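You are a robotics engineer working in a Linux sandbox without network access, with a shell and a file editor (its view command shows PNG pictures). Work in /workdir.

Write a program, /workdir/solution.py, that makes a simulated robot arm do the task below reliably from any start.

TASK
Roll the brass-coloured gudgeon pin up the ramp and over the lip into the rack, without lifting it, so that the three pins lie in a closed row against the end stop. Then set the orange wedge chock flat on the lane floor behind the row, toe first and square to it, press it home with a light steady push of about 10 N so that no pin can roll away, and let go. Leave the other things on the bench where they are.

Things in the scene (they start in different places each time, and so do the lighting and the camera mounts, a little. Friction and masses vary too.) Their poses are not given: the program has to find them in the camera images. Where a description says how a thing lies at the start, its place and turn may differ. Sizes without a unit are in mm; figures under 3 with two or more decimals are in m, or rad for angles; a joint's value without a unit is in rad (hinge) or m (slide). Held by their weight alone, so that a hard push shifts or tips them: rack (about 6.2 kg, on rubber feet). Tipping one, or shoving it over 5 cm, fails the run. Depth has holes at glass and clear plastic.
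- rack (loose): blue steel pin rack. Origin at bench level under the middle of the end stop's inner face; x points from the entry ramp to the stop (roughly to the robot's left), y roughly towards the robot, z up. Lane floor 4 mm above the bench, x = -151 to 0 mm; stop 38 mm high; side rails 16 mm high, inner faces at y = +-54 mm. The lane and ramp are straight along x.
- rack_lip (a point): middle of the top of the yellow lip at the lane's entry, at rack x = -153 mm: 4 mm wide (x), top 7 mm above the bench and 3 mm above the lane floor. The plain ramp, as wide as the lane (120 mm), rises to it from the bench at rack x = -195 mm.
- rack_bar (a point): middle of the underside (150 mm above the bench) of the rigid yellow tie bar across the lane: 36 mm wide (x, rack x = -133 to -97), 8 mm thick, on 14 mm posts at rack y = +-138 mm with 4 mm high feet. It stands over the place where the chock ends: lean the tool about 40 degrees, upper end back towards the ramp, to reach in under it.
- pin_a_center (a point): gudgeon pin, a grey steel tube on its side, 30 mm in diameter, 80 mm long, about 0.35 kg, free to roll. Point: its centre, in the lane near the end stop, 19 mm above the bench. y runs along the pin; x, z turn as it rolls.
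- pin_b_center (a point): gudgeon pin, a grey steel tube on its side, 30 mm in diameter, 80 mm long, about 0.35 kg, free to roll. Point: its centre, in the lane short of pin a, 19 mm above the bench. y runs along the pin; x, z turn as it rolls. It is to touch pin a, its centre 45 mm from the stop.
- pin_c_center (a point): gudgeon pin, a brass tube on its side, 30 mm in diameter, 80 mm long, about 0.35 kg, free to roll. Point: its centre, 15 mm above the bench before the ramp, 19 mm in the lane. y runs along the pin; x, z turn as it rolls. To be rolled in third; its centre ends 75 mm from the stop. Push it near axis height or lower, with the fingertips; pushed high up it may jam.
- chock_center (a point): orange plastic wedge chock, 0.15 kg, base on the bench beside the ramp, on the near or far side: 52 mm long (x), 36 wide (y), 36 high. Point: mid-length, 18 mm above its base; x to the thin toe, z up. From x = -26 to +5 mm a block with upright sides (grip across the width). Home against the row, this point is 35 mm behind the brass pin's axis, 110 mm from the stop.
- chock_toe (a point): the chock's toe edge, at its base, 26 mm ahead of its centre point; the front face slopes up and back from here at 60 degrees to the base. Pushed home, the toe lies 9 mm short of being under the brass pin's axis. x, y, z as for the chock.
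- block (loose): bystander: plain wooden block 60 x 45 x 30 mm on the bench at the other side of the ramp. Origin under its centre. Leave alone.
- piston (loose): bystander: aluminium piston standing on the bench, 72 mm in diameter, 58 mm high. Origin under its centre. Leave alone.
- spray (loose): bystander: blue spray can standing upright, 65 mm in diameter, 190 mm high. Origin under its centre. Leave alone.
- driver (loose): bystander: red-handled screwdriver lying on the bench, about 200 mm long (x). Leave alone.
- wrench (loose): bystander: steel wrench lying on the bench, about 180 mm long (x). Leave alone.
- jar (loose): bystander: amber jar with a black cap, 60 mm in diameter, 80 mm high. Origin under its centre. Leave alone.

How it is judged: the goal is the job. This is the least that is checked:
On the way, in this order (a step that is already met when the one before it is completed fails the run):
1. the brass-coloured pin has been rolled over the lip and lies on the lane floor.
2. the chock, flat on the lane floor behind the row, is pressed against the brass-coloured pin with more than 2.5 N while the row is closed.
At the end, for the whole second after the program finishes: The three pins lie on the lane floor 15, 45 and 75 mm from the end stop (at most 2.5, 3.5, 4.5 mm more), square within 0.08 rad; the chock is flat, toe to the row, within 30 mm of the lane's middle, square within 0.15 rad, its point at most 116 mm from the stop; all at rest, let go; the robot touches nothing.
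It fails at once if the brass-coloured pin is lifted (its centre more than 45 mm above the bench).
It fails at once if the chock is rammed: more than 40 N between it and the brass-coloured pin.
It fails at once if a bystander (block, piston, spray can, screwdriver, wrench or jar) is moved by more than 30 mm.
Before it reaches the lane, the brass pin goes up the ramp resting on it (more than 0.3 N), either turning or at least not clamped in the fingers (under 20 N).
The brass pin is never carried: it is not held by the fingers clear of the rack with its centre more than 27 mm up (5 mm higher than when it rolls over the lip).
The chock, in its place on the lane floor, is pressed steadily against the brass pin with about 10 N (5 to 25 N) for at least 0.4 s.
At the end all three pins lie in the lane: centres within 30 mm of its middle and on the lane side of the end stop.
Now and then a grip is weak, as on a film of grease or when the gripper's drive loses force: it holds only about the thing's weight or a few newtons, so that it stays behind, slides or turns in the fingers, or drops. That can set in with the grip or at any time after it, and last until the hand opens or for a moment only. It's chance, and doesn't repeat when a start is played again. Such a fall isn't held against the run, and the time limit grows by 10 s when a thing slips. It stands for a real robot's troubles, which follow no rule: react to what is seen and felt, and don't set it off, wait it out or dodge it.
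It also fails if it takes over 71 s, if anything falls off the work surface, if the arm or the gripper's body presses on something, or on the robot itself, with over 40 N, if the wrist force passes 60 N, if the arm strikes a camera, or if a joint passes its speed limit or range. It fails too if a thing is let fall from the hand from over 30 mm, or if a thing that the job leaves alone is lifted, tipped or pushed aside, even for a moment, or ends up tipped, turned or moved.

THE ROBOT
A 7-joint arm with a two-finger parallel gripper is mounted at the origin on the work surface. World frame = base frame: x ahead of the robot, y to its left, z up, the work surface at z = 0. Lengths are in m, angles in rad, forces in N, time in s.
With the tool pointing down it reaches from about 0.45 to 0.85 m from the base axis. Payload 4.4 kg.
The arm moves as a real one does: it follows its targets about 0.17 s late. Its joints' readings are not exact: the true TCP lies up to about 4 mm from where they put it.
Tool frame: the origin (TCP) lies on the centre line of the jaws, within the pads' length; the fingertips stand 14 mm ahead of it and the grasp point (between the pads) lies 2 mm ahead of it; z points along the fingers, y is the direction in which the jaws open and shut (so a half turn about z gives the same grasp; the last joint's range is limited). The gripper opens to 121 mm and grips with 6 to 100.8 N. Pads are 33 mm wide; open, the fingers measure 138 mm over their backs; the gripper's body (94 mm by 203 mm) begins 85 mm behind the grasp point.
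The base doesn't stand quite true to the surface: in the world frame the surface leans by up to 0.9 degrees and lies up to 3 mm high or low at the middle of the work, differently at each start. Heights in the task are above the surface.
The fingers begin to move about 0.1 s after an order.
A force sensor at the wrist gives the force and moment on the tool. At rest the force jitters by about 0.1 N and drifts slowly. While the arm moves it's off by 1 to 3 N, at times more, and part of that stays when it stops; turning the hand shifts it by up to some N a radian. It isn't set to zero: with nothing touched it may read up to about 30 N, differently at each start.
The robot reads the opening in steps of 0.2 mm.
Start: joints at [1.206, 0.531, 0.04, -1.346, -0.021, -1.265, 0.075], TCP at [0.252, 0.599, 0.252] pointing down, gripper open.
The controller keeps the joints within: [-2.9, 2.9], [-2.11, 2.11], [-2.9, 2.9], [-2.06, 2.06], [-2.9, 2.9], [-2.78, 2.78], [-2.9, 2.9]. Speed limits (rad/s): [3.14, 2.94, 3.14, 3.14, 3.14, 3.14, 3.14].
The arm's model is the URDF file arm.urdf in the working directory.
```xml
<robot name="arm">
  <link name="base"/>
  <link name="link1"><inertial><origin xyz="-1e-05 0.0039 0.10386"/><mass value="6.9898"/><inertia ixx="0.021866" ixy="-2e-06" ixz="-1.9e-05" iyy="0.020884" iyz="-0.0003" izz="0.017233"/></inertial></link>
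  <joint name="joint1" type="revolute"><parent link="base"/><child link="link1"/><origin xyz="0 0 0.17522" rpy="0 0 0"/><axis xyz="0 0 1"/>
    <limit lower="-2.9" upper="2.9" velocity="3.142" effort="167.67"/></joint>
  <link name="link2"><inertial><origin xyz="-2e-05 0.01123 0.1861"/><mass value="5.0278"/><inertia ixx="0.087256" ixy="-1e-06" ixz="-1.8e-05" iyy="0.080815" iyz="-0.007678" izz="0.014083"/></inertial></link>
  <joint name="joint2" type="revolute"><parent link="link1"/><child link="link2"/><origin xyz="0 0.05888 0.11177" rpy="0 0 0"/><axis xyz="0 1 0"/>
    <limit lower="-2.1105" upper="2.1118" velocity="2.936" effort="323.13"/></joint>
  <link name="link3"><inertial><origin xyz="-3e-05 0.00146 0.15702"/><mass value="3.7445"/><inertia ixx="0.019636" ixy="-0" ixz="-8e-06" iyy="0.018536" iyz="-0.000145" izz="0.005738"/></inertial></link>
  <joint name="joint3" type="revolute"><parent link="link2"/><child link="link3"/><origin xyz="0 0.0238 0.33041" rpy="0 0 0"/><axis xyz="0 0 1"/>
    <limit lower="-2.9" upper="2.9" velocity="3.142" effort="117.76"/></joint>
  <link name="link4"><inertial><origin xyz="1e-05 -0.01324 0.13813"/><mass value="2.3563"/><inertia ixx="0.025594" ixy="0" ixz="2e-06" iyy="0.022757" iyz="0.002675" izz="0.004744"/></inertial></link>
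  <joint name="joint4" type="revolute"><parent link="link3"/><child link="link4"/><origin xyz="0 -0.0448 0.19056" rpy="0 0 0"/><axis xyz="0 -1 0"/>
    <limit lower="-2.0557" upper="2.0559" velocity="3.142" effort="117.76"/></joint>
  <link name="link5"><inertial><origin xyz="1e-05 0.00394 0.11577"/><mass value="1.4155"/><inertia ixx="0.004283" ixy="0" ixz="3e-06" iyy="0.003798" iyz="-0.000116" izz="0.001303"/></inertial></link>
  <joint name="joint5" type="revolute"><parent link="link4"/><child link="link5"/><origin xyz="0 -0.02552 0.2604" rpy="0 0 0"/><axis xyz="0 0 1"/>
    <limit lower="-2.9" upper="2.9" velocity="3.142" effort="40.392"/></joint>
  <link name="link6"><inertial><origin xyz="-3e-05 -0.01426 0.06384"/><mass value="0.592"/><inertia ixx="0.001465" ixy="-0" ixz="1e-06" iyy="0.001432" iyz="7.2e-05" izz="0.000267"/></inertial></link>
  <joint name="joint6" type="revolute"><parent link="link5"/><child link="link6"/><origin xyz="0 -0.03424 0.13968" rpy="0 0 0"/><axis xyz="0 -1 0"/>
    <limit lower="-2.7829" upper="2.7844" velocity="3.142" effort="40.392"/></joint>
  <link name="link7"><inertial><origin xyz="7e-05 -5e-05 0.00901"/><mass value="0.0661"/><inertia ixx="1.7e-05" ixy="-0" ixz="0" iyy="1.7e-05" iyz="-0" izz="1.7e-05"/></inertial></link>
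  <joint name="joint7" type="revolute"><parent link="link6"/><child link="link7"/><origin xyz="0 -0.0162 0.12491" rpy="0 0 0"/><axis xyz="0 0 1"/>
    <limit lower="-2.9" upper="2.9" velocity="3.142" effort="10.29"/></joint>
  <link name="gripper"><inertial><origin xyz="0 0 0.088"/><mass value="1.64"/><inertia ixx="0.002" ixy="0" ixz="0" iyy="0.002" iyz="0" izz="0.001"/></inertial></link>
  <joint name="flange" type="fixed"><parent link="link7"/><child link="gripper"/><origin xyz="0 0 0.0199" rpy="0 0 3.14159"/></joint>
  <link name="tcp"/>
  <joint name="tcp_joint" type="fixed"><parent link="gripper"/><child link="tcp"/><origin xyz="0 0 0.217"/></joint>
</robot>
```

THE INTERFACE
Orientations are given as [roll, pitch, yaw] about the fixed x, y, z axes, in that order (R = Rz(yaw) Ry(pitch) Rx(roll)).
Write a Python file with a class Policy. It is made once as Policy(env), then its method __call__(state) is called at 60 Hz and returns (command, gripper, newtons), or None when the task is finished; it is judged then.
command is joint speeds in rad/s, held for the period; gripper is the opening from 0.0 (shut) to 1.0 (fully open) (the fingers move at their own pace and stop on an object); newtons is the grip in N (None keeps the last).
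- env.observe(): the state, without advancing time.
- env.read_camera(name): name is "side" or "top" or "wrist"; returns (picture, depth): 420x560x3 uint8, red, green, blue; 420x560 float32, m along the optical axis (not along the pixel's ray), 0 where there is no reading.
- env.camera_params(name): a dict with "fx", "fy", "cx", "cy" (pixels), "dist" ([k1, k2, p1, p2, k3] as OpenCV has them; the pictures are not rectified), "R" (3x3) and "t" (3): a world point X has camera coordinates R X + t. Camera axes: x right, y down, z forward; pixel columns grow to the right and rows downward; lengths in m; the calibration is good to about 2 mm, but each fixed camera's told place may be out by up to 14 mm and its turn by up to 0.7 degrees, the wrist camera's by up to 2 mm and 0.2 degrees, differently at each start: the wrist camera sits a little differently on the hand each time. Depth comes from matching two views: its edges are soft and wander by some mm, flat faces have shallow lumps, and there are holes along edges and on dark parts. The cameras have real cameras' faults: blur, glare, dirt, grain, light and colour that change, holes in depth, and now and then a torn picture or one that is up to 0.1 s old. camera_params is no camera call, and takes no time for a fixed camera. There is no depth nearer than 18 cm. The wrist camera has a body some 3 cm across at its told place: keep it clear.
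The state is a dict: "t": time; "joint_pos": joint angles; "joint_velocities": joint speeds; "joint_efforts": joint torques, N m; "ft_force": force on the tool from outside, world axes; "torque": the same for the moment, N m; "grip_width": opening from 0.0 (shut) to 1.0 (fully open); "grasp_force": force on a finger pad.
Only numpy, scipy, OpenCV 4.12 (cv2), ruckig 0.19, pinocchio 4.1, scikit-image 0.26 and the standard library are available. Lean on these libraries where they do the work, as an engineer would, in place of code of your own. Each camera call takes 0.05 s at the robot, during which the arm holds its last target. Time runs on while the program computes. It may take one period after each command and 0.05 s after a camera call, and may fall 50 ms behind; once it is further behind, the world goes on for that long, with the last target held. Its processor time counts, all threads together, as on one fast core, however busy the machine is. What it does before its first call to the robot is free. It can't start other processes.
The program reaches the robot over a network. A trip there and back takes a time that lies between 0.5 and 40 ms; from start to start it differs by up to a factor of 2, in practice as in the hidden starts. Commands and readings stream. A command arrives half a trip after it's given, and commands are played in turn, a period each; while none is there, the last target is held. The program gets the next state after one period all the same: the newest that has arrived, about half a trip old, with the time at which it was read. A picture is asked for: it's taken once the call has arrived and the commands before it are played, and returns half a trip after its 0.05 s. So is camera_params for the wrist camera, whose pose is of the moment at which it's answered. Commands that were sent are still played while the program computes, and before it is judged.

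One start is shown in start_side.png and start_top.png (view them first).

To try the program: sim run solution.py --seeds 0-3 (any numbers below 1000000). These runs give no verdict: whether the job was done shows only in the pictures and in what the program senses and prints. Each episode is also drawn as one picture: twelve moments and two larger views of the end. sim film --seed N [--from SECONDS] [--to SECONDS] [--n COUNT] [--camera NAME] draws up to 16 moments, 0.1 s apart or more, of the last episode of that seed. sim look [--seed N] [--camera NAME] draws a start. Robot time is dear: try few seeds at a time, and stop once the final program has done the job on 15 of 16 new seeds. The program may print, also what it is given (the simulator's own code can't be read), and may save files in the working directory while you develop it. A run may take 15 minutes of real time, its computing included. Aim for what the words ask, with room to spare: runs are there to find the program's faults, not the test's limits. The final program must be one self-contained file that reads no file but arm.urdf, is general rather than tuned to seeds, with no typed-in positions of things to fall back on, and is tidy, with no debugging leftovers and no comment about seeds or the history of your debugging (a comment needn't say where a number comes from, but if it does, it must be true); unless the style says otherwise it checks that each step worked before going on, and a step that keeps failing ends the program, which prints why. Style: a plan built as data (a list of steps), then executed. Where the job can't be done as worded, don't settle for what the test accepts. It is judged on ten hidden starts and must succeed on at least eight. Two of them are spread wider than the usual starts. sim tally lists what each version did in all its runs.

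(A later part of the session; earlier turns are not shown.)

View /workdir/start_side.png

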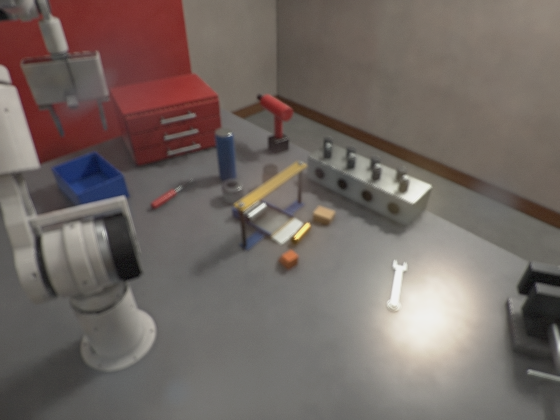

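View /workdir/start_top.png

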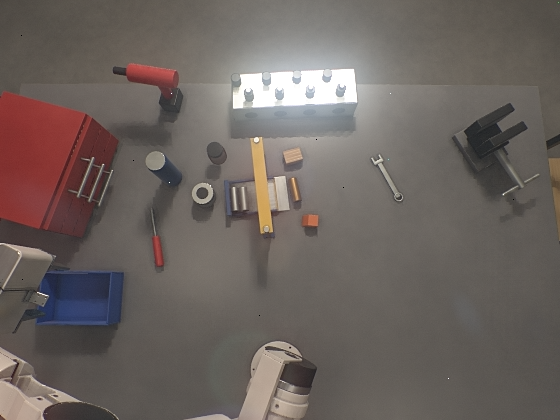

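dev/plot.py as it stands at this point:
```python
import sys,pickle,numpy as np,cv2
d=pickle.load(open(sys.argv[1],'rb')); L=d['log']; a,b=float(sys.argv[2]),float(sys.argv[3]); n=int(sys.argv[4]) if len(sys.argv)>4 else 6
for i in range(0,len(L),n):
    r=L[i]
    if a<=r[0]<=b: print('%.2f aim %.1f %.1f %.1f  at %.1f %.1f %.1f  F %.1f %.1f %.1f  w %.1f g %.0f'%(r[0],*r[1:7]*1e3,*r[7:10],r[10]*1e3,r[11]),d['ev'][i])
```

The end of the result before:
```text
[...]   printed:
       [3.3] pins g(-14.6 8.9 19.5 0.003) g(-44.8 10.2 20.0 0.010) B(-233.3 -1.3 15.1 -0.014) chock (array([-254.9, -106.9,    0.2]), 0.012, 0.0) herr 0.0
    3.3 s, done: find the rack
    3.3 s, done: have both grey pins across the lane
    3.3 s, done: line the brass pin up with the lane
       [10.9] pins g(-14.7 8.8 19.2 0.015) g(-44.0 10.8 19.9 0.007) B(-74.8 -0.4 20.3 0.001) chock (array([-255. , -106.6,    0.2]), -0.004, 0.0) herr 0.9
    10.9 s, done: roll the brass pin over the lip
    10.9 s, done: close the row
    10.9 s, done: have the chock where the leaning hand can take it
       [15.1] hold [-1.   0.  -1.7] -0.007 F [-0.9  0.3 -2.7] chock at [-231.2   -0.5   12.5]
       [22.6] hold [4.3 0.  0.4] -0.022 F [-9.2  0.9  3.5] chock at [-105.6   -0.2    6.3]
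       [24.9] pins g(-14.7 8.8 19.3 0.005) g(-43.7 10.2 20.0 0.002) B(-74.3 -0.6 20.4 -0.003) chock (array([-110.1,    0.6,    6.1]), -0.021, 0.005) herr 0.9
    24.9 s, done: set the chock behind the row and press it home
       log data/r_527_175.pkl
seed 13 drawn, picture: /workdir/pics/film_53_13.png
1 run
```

```bash
cd /workdir; python dev/plot.py data/r_527_175.pkl 4.5 10 6; python dev/plot.py data/r_527_175.pkl 12 24 7
```

View /workdir/pics/film_53_13.png

```text
4.55 aim -283.0 -1.3 48.5  at -284.6 -2.0 62.5  F -1.2 -0.0 0.4  w 45.1 g 0 roll_brass_in/move/follow
4.65 aim -281.2 -1.3 34.2  at -285.0 -2.3 56.7  F -1.3 -0.1 0.8  w 45.1 g 0 roll_brass_in/move/follow
4.75 aim -280.0 -1.3 24.7  at -283.7 -1.9 44.6  F -1.7 0.3 0.1  w 45.1 g 0 roll_brass_in/move/follow
4.85 aim -279.8 -1.3 22.8  at -281.6 -0.7 31.4  F -0.9 0.2 -1.1  w 45.1 g 0 roll_brass_in/move/follow
4.95 aim -279.8 -1.3 22.8  at -280.2 0.0 23.9  F -1.0 0.2 -1.5  w 45.1 g 0 roll_brass_in/touch/settle/wait
5.05 aim -279.8 -1.3 22.8  at -279.9 -0.6 22.5  F -1.1 0.1 -0.4  w 45.1 g 0 roll_brass_in/touch/settle/wait
5.15 aim -279.8 -1.3 22.8  at -280.0 -1.0 22.6  F -1.1 -0.3 -0.1  w 45.1 g 0 roll_brass_in/touch/settle/wait
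5.25 aim -279.8 -1.3 22.3  at -280.0 -1.3 22.8  F -0.0 0.3 -0.1  w 45.1 g 0 roll_brass_in/touch/move/follow
5.35 aim -279.8 -1.3 21.3  at -280.0 -1.5 22.9  F -0.1 0.4 -0.1  w 45.1 g 0 roll_brass_in/touch/move/follow
5.45 aim -279.8 -1.3 20.3  at -280.0 -1.7 22.7  F 0.1 0.4 0.0  w 45.1 g 0 roll_brass_in/touch/move/follow
5.55 aim -279.8 -1.3 19.3  at -280.0 -1.7 21.8  F -0.1 0.3 0.1  w 45.1 g 0 roll_brass_in/touch/move/follow
5.65 aim -279.8 -1.3 18.3  at -279.9 -1.5 20.5  F 0.1 0.4 -0.1  w 45.1 g 0 roll_brass_in/touch/move/follow
5.75 aim -279.8 -1.3 17.3  at -279.9 -1.3 19.2  F -0.1 0.1 -0.3  w 45.1 g 0 roll_brass_in/touch/move/follow
5.85 aim -279.8 -1.3 17.4  at -279.9 -1.3 18.6  F 0.3 0.2 14.2  w 45.1 g 8 roll_brass_in/touch/move/follow
5.95 aim -279.8 -1.3 18.7  at -279.9 -1.3 18.6  F 1.5 1.5 17.8  w 45.1 g 9 roll_brass_in/touch/move/follow
6.05 aim -279.8 -1.3 19.1  at -279.9 -1.3 18.7  F 1.3 0.3 10.4  w 45.1 g 5 roll_brass_in/move/follow
6.15 aim -279.8 -1.3 20.6  at -279.9 -1.3 18.9  F 0.8 -0.5 5.4  w 45.1 g 2 roll_brass_in/move/follow
6.25 aim -279.6 -1.3 20.7  at -279.9 -0.9 19.3  F 0.1 -0.0 0.3  w 45.1 g 0 roll_brass_in/follow
6.35 aim -276.6 -1.3 20.7  at -279.9 -0.6 19.7  F -0.1 0.3 0.0  w 45.1 g 0 roll_brass_in/follow
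6.45 aim -272.6 -1.3 20.7  at -278.9 -0.9 20.0  F -0.3 0.2 0.1  w 45.1 g 0 roll_brass_in/follow
6.55 aim -268.6 -1.3 20.7  at -275.9 -1.6 20.4  F -0.4 -0.5 -0.4  w 45.1 g 0 roll_brass_in/follow
6.65 aim -264.6 -1.3 20.7  at -271.6 -1.4 20.5  F -0.0 0.3 -0.5  w 45.1 g 0 roll_brass_in/follow
6.75 aim -260.6 -1.3 20.7  at -267.3 -1.2 20.7  F -0.5 0.5 -0.4  w 45.1 g 0 roll_brass_in/follow
6.85 aim -256.6 -1.3 20.7  at -263.6 -1.3 20.8  F -1.2 0.1 0.2  w 45.1 g 0 roll_brass_in/follow
6.95 aim -252.6 -1.3 20.7  at -259.4 -1.3 21.0  F 0.0 0.5 -0.4  w 45.1 g 0 roll_brass_in/follow
7.05 aim -248.6 -1.3 20.7  at -255.4 -1.5 21.2  F -0.7 -0.2 -0.2  w 45.1 g 0 roll_brass_in/follow
7.15 aim -244.6 -1.3 20.7  at -251.5 -1.5 21.2  F 0.0 0.1 -0.3  w 45.1 g 0 roll_brass_in/follow
7.25 aim -240.6 -1.3 20.7  at -247.6 -1.4 21.1  F 0.1 0.4 -0.1  w 45.1 g 0 roll_brass_in/follow
7.35 aim -236.6 -1.3 20.7  at -243.6 -1.3 20.9  F -0.4 0.3 -0.2  w 45.1 g 0 roll_brass_in/follow
7.45 aim -232.6 -1.3 20.7  at -239.8 -1.3 20.8  F -0.6 0.5 0.2  w 45.1 g 0 roll_brass_in/follow
7.55 aim -228.6 -1.3 20.8  at -236.3 -1.4 20.7  F -2.8 0.3 0.6  w 45.1 g 2 roll_brass_in/follow
7.65 aim -224.6 -1.3 21.4  at -233.4 -1.5 20.8  F -3.6 0.5 0.6  w 45.1 g 1 roll_brass_in/follow
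7.75 aim -220.6 -1.3 21.9  at -228.4 -1.6 21.0  F -1.5 -0.2 0.4  w 45.1 g 1 roll_brass_in/follow
7.85 aim -216.6 -1.3 22.5  at -223.7 -1.5 21.5  F -1.1 0.1 0.3  w 45.1 g 1 roll_brass_in/follow
7.95 aim -212.6 -1.3 23.0  at -219.6 -1.4 22.1  F -1.6 -0.1 0.3  w 45.1 g 1 roll_brass_in/follow
8.05 aim -208.6 -1.3 23.6  at -215.7 -1.4 22.6  F -1.7 0.1 0.4  w 45.1 g 1 roll_brass_in/follow
8.15 aim -204.6 -1.3 24.2  at -211.7 -1.3 23.2  F -1.5 0.2 0.4  w 45.1 g 1 roll_brass_in/follow
8.25 aim -200.6 -1.3 24.7  at -207.7 -1.3 23.8  F -1.5 0.2 0.1  w 45.1 g 1 roll_brass_in/follow
8.35 aim -196.6 -1.3 25.3  at -203.7 -1.3 24.3  F -1.3 0.2 0.1  w 45.1 g 1 roll_brass_in/follow
8.45 aim -192.6 -1.3 25.8  at -199.7 -1.3 24.9  F -1.3 -0.1 0.4  w 45.1 g 1 roll_brass_in/follow
8.55 aim -188.6 -1.3 26.4  at -195.7 -1.3 25.4  F -1.3 0.1 0.1  w 45.1 g 1 roll_brass_in/follow
8.65 aim -184.6 -1.3 27.0  at -191.7 -1.3 26.0  F -1.5 -0.0 0.4  w 45.1 g 1 roll_brass_in/follow
8.75 aim -180.8 -1.3 27.5  at -187.6 -1.2 26.6  F -1.4 0.1 0.6  w 45.1 g 0 roll_brass_in/follow
8.85 aim -179.6 -1.3 27.7  at -183.2 -1.2 27.1  F -0.2 0.3 -0.2  w 45.1 g 0 roll_brass_in/follow
8.95 aim -179.6 -1.3 27.7  at -180.2 -1.2 27.4  F 0.4 0.6 -0.4  w 45.1 g 0 roll_brass_in/settle/wait
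9.05 aim -179.6 -1.3 27.7  at -179.3 -1.2 27.6  F 0.2 -0.2 -0.3  w 45.1 g 0 roll_brass_in/settle/wait
9.15 aim -179.6 -1.3 27.7  at -179.5 -1.2 27.6  F -0.2 0.0 -0.1  w 45.1 g 0 roll_brass_in/settle/wait
9.25 aim -180.6 -1.3 28.5  at -179.6 -1.2 27.7  F -0.1 0.1 -0.2  w 45.1 g 0 roll_brass_in/move/follow
9.35 aim -187.6 -1.3 33.7  at -179.7 -0.9 27.9  F 0.1 -0.2 -0.5  w 45.1 g 0 roll_brass_in/move/follow
9.45 aim -200.3 -1.3 43.2  at -181.9 -0.2 30.2  F 1.1 0.5 -1.0  w 45.1 g 0 roll_brass_in/move/follow
9.55 aim -212.6 -1.3 52.5  at -190.5 -0.6 36.8  F 0.2 0.1 -0.7  w 45.1 g 0 roll_brass_in/move/follow
9.65 aim -218.8 -1.3 57.1  at -203.6 -1.3 45.7  F 0.2 0.0 0.2  w 45.1 g 0 roll_brass_in/move/follow
9.75 aim -219.6 -1.3 57.7  at -214.8 -1.3 52.7  F -1.1 0.1 1.0  w 45.1 g 0 roll_brass_in/move/follow
9.85 aim -220.7 -1.3 58.4  at -219.3 -1.2 56.1  F -0.8 0.2 0.5  w 45.1 g 0 look/move/follow
9.95 aim -228.3 -1.2 62.8  at -219.6 -1.1 57.3  F 0.3 -0.0 -0.1  w 45.1 g 0 look/move/follow
12.07 aim -267.0 -106.6 72.2  at -267.9 -103.5 71.6  F -1.0 -0.5 -2.2  w 56.0 g 0 chock_row/take/set_fingers/wait
12.19 aim -267.0 -106.6 72.1  at -267.6 -105.5 72.4  F -1.0 0.0 -0.7  w 56.0 g 0 chock_row/take/move/follow
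12.31 aim -267.0 -106.6 66.5  at -267.5 -106.2 72.7  F -0.9 0.2 -0.8  w 56.0 g 0 chock_row/take/move/follow
12.43 aim -267.0 -106.6 55.1  at -267.3 -106.7 70.9  F -0.6 0.5 0.2  w 56.0 g 0 chock_row/take/move/follow
12.54 aim -267.0 -106.6 43.4  at -267.5 -107.4 61.7  F -1.3 -0.2 -0.1  w 56.0 g 0 chock_row/take/move/follow
12.66 aim -267.0 -106.6 32.3  at -267.1 -106.8 49.3  F -1.0 0.1 -0.8  w 56.0 g 0 chock_row/take/move/follow
12.78 aim -267.0 -106.6 28.2  at -267.0 -106.4 37.5  F -0.6 0.2 -1.3  w 56.0 g 0 chock_row/take/move/follow
12.89 aim -267.0 -106.6 28.1  at -266.8 -106.1 29.9  F -0.9 -0.1 -1.6  w 56.0 g 0 chock_row/take/settle/wait
13.01 aim -267.0 -106.6 28.1  at -267.0 -106.3 28.3  F -0.9 0.1 -0.9  w 56.0 g 0 chock_row/take/settle/wait
13.12 aim -267.0 -106.6 28.1  at -267.1 -106.4 28.2  F -1.0 0.2 -0.6  w 56.0 g 0 chock_row/take/set_fingers/wait
13.24 aim -267.0 -106.6 28.1  at -267.1 -106.5 28.1  F -1.0 0.1 -0.8  w 55.4 g 0 chock_row/take/set_fingers/wait
13.36 aim -267.0 -106.6 28.1  at -267.1 -106.5 28.1  F -1.1 0.3 -0.7  w 40.8 g 0 chock_row/take/set_fingers/wait
13.47 aim -267.0 -106.6 28.1  at -267.1 -106.6 28.1  F -1.2 0.4 0.4  w 35.7 g 50 chock_row/take/set_fingers/wait
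13.59 aim -267.0 -106.6 29.5  at -267.1 -106.6 28.1  F -1.1 0.5 0.4  w 35.7 g 50 chock_row/carry/move/follow
13.71 aim -267.0 -106.6 36.7  at -267.1 -106.6 28.4  F -1.1 0.3 -2.9  w 35.7 g 50 chock_row/carry/move/follow
13.82 aim -267.0 -106.6 41.1  at -267.2 -106.6 32.5  F -1.3 -0.0 -3.3  w 35.7 g 50 chock_row/carry/move/follow
13.94 aim -266.9 -106.2 41.2  at -267.1 -106.6 38.9  F -1.0 0.5 -1.9  w 35.7 g 50 chock_row/carry/move/follow
14.06 aim -265.1 -98.8 41.2  at -267.2 -106.7 41.2  F -1.3 -0.1 -2.4  w 35.7 g 50 chock_row/carry/move/follow
14.18 aim -260.6 -79.8 41.3  at -265.3 -102.1 40.9  F -1.3 -1.2 -2.7  w 35.7 g 50 chock_row/carry/move/follow
14.29 aim -255.2 -57.1 41.3  at -261.5 -88.0 40.2  F -1.2 -1.1 -3.4  w 35.7 g 50 chock_row/carry/move/follow
14.41 aim -249.8 -34.4 41.3  at -256.7 -67.8 40.8  F -1.0 -0.8 -2.8  w 35.7 g 50 chock_row/carry/move/follow
14.53 aim -244.7 -13.1 41.4  at -251.9 -45.8 41.4  F -0.7 -0.1 -2.8  w 35.7 g 50 chock_row/carry/move/follow
14.64 aim -242.0 -1.5 41.4  at -247.3 -23.8 41.7  F -1.4 0.2 -3.0  w 35.7 g 50 chock_row/carry/move/follow
14.76 aim -241.6 -0.0 41.4  at -243.4 -7.9 42.4  F -0.5 1.6 -2.3  w 35.7 g 50 chock_row/carry/move/follow
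14.88 aim -241.6 -0.0 41.4  at -242.2 -2.0 42.4  F -1.0 1.1 -2.6  w 35.7 g 50 chock_row/settle/wait
14.99 aim -241.6 -0.0 41.4  at -241.9 -0.8 41.6  F -0.9 0.1 -2.8  w 35.7 g 50 chock_row/settle/wait
15.17 aim -241.4 -0.0 41.4  at -241.6 -0.3 41.2  F -1.0 0.2 -2.6  w 35.7 g 50 chock_row/carry/move/follow
15.28 aim -235.9 0.0 41.5  at -241.5 -0.1 41.1  F -1.0 0.1 -2.6  w 35.7 g 50 chock_row/carry/move/follow
15.40 aim -224.5 0.0 41.7  at -239.5 0.5 40.6  F -1.7 -0.0 -2.6  w 35.7 g 50 chock_row/carry/move/follow
15.52 aim -212.8 0.0 41.8  at -230.9 0.6 41.0  F -1.2 0.3 -2.8  w 35.7 g 50 chock_row/carry/move/follow
15.63 aim -201.1 0.0 42.0  at -218.8 0.1 41.9  F -1.4 0.1 -2.9  w 35.7 g 50 chock_row/carry/move/follow
15.75 aim -189.5 0.0 42.2  at -206.8 -0.1 42.2  F -1.1 -0.1 -2.8  w 35.7 g 50 chock_row/carry/move/follow
15.87 aim -177.8 0.0 42.4  at -194.1 -0.3 42.4  F -0.9 0.2 -2.7  w 35.7 g 50 chock_row/carry/move/follow
15.98 aim -166.1 0.0 42.6  at -182.7 -0.2 42.4  F -0.9 0.3 -3.1  w 35.7 g 50 chock_row/carry/move/follow
16.10 aim -154.5 0.0 42.7  at -171.5 -0.1 42.5  F -1.1 0.0 -2.4  w 35.7 g 50 chock_row/carry/move/follow
16.22 aim -142.8 0.0 42.9  at -160.0 -0.1 42.7  F -1.2 0.2 -3.0  w 35.7 g 50 chock_row/carry/move/follow
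16.33 aim -131.9 -0.0 43.1  at -148.4 -0.0 42.8  F -0.8 0.1 -3.0  w 35.7 g 50 chock_row/carry/move/follow
16.45 aim -128.4 -0.0 43.1  at -137.2 0.0 43.0  F -0.5 0.3 -2.8  w 35.7 g 50 chock_row/carry/move/follow
16.57 aim -128.3 -0.0 42.4  at -130.0 0.2 43.2  F -0.0 0.4 -2.6  w 35.7 g 50 chock_row/carry/move/follow
16.68 aim -128.3 -0.0 40.2  at -128.5 -0.1 43.1  F -0.7 -0.1 -2.3  w 35.7 g 50 chock_row/carry/move/follow
16.80 aim -128.3 -0.0 40.1  at -128.9 -0.4 41.7  F -1.0 -0.1 -2.6  w 35.7 g 50 chock_row/touch/settle/wait
16.92 aim -128.3 -0.0 40.1  at -129.0 -0.1 40.4  F -1.2 -0.1 -2.6  w 35.7 g 50 chock_row/touch/settle/wait
17.03 aim -128.3 -0.0 40.1  at -128.9 -0.0 40.2  F 0.0 0.0 0.0  w 35.7 g 50 chock_row/touch/move/follow
17.15 aim -128.3 -0.0 39.2  at -128.7 -0.1 40.2  F 0.0 0.1 -0.1  w 35.7 g 50 chock_row/touch/move/follow
17.27 aim -128.3 -0.0 38.0  at -128.5 -0.1 39.7  F 0.3 0.2 0.3  w 35.7 g 50 chock_row/touch/move/follow
17.38 aim -128.3 -0.0 36.8  at -128.5 0.1 38.6  F 0.3 -0.1 -0.0  w 35.7 g 50 chock_row/touch/move/follow
17.50 aim -128.3 -0.0 35.7  at -128.4 0.3 37.3  F 0.2 0.2 0.3  w 35.7 g 50 chock_row/touch/move/follow
17.62 aim -128.3 -0.0 34.5  at -128.3 0.4 36.1  F 0.1 0.1 0.0  w 35.7 g 50 chock_row/touch/move/follow
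17.73 aim -128.3 -0.0 33.3  at -128.3 0.5 34.9  F -0.0 0.1 0.1  w 35.7 g 50 chock_row/touch/move/follow
17.85 aim -128.3 -0.0 34.6  at -127.9 0.2 34.8  F -2.0 1.8 12.4  w 35.7 g 50 chock_row/touch/move/follow
17.97 aim -128.1 -0.0 35.1  at -127.9 0.2 34.9  F -0.2 1.5 8.8  w 35.7 g 50 chock_row/press
18.08 aim -127.4 -0.0 35.2  at -127.9 0.2 34.9  F -0.4 0.8 6.8  w 35.7 g 50 chock_row/press
18.20 aim -126.7 -0.0 35.3  at -127.8 0.2 34.9  F -1.2 0.9 7.0  w 35.7 g 50 chock_row/press
18.32 aim -126.0 -0.0 35.3  at -127.2 0.0 34.9  F -0.7 0.4 4.2  w 35.7 g 50 chock_row/press
18.43 aim -125.3 -0.0 35.3  at -126.5 -0.1 34.9  F -0.0 0.4 1.6  w 35.7 g 50 chock_row/press
18.55 aim -124.6 -0.0 35.3  at -125.8 -0.2 34.9  F -0.2 0.1 0.4  w 35.7 g 50 chock_row/press
18.67 aim -123.9 -0.0 35.2  at -125.1 -0.0 35.0  F -0.1 0.1 0.1  w 35.7 g 50 chock_row/press
18.78 aim -123.2 -0.0 35.1  at -124.4 0.0 35.1  F -0.1 0.2 -0.1  w 35.7 g 50 chock_row/press
18.90 aim -122.5 -0.0 35.1  at -123.7 0.0 35.1  F 0.0 0.1 0.1  w 35.7 g 50 chock_row/press
19.02 aim -121.8 -0.0 35.0  at -123.0 0.0 35.0  F -0.1 0.1 -0.2  w 35.7 g 50 chock_row/press
19.13 aim -121.1 -0.0 34.9  at -122.3 0.0 35.0  F -0.1 0.0 -0.0  w 35.7 g 50 chock_row/press
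19.25 aim -120.4 -0.0 34.8  at -121.6 -0.0 35.0  F 0.0 0.1 0.0  w 35.7 g 50 chock_row/press
19.37 aim -119.7 -0.0 34.8  at -120.9 -0.0 35.0  F 0.2 -0.0 0.2  w 35.7 g 50 chock_row/press
19.48 aim -119.0 -0.0 34.7  at -120.5 -0.1 34.9  F -1.6 0.4 1.3  w 35.7 g 50 chock_row/press
19.60 aim -118.5 -0.0 34.7  at -120.4 -0.1 34.9  F -4.0 0.6 3.8  w 35.7 g 50 chock_row/press
19.72 aim -118.4 -0.0 34.8  at -120.3 -0.1 34.9  F -6.4 1.0 6.7  w 35.7 g 50 chock_row/press
19.83 aim -118.3 -0.0 34.9  at -120.3 -0.1 34.9  F -6.9 1.0 7.2  w 35.7 g 50 chock_row/press
19.95 aim -118.2 -0.0 35.0  at -120.3 -0.1 34.9  F -7.2 1.1 7.4  w 35.7 g 50 chock_row/press
20.07 aim -118.1 -0.0 35.0  at -120.3 -0.1 34.9  F -6.8 1.1 6.5  w 35.7 g 50 chock_row/press
20.18 aim -118.0 -0.0 35.1  at -120.3 -0.1 34.9  F -7.1 1.0 6.1  w 35.7 g 50 chock_row/press
20.30 aim -117.9 -0.0 35.2  at -120.3 -0.1 34.9  F -7.1 0.9 5.6  w 35.7 g 50 chock_row/press
20.42 aim -117.8 -0.0 35.2  at -120.3 -0.1 34.9  F -7.3 0.8 5.3  w 35.7 g 50 chock_row/press
20.53 aim -117.7 -0.0 35.3  at -120.3 -0.1 34.9  F -7.4 0.8 5.0  w 35.7 g 50 chock_row/press
20.65 aim -117.7 -0.0 35.3  at -120.3 -0.1 34.9  F -7.4 0.8 4.8  w 35.7 g 50 chock_row/press
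20.77 aim -117.6 -0.0 35.4  at -120.2 -0.1 34.9  F -7.7 0.7 4.6  w 35.7 g 50 chock_row/press
20.88 aim -117.5 -0.0 35.4  at -120.2 -0.1 34.9  F -7.7 0.8 4.5  w 35.7 g 50 chock_row/press
21.00 aim -117.4 -0.0 35.4  at -120.2 -0.1 34.9  F -7.9 0.7 4.2  w 35.7 g 50 chock_row/press
21.12 aim -117.3 -0.0 35.5  at -120.2 -0.1 34.9  F -8.0 0.8 4.3  w 35.7 g 50 chock_row/press
21.23 aim -117.3 -0.0 35.5  at -120.2 -0.1 34.9  F -8.1 0.8 4.2  w 35.7 g 50 chock_row/press
21.35 aim -117.2 -0.0 35.5  at -120.2 -0.1 34.9  F -8.0 0.7 4.0  w 35.7 g 50 chock_row/press
21.47 aim -117.1 -0.0 35.6  at -120.2 -0.1 34.9  F -8.2 0.8 4.0  w 35.7 g 50 chock_row/press
21.58 aim -117.1 -0.0 35.6  at -120.2 -0.1 34.9  F -8.5 0.8 3.9  w 35.7 g 50 chock_row/press
21.70 aim -117.0 -0.0 35.6  at -120.2 -0.1 34.9  F -8.4 0.8 4.0  w 35.7 g 50 chock_row/press
21.82 aim -117.0 -0.0 35.6  at -120.2 -0.1 34.9  F -8.5 0.9 3.9  w 35.7 g 50 chock_row/press
21.93 aim -116.9 -0.0 35.6  at -120.2 -0.1 34.9  F -8.8 0.9 3.9  w 35.7 g 50 chock_row/press
22.05 aim -116.9 -0.0 35.7  at -120.2 -0.1 34.9  F -8.8 0.7 3.9  w 35.7 g 50 chock_row/press
22.17 aim -116.8 -0.0 35.7  at -120.2 -0.1 35.0  F -9.0 0.6 3.9  w 35.7 g 50 chock_row/press
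22.28 aim -116.8 -0.0 35.7  at -120.2 -0.1 35.0  F -8.9 0.8 3.7  w 35.7 g 50 chock_row/press
22.40 aim -116.7 -0.0 35.7  at -120.1 -0.1 35.0  F -8.9 0.7 3.8  w 35.7 g 50 chock_row/press
22.52 aim -116.7 -0.0 35.7  at -120.1 -0.1 35.0  F -9.1 0.7 3.8  w 35.7 g 50 chock_row/press
22.68 aim -116.6 -0.0 35.7  at -120.1 -0.1 35.0  F -9.3 0.9 3.5  w 35.7 g 50 chock_row/let_go/set_fingers/wait
22.80 aim -116.6 -0.0 35.7  at -119.5 -0.2 35.2  F -3.2 0.5 2.4  w 37.7 g 0 chock_row/let_go/set_fingers/wait
22.92 aim -116.6 -0.0 35.7  at -117.3 -0.2 35.6  F 0.3 0.1 1.7  w 48.5 g 0 chock_row/let_go/set_fingers/wait
23.03 aim -117.6 -0.0 36.7  at -116.6 -0.1 35.6  F 0.3 0.2 1.5  w 49.8 g 0 chock_row/withdraw/move/follow
23.15 aim -125.5 0.0 44.6  at -116.0 0.3 36.2  F 0.4 -0.2 1.2  w 50.0 g 0 chock_row/withdraw/move/follow
23.27 aim -140.7 0.0 59.8  at -119.6 0.7 41.1  F 1.3 0.6 0.6  w 50.0 g 0 chock_row/withdraw/move/follow
23.38 aim -155.0 0.0 74.1  at -132.1 0.4 52.7  F 0.6 0.1 0.2  w 50.0 g 0 chock_row/withdraw/move/follow
23.50 aim -161.2 -0.0 80.3  at -146.7 -0.2 66.9  F -0.5 -0.0 1.5  w 50.0 g 0 chock_row/withdraw/move/follow
23.62 aim -161.7 -0.0 80.8  at -157.1 -0.5 76.8  F -1.0 0.4 2.5  w 50.0 g 0 look/move/follow
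23.73 aim -166.0 0.0 81.9  at -160.5 -0.3 80.0  F -0.4 0.0 1.8  w 48.2 g 0 look/move/follow
23.85 aim -182.5 0.0 86.1  at -162.9 0.3 80.9  F 0.8 0.4 1.3  w 45.2 g 0 look/move/follow
23.97 aim -212.1 0.0 93.8  at -174.0 0.5 83.6  F 1.3 0.5 0.9  w 45.1 g 0 look/move/follow
```

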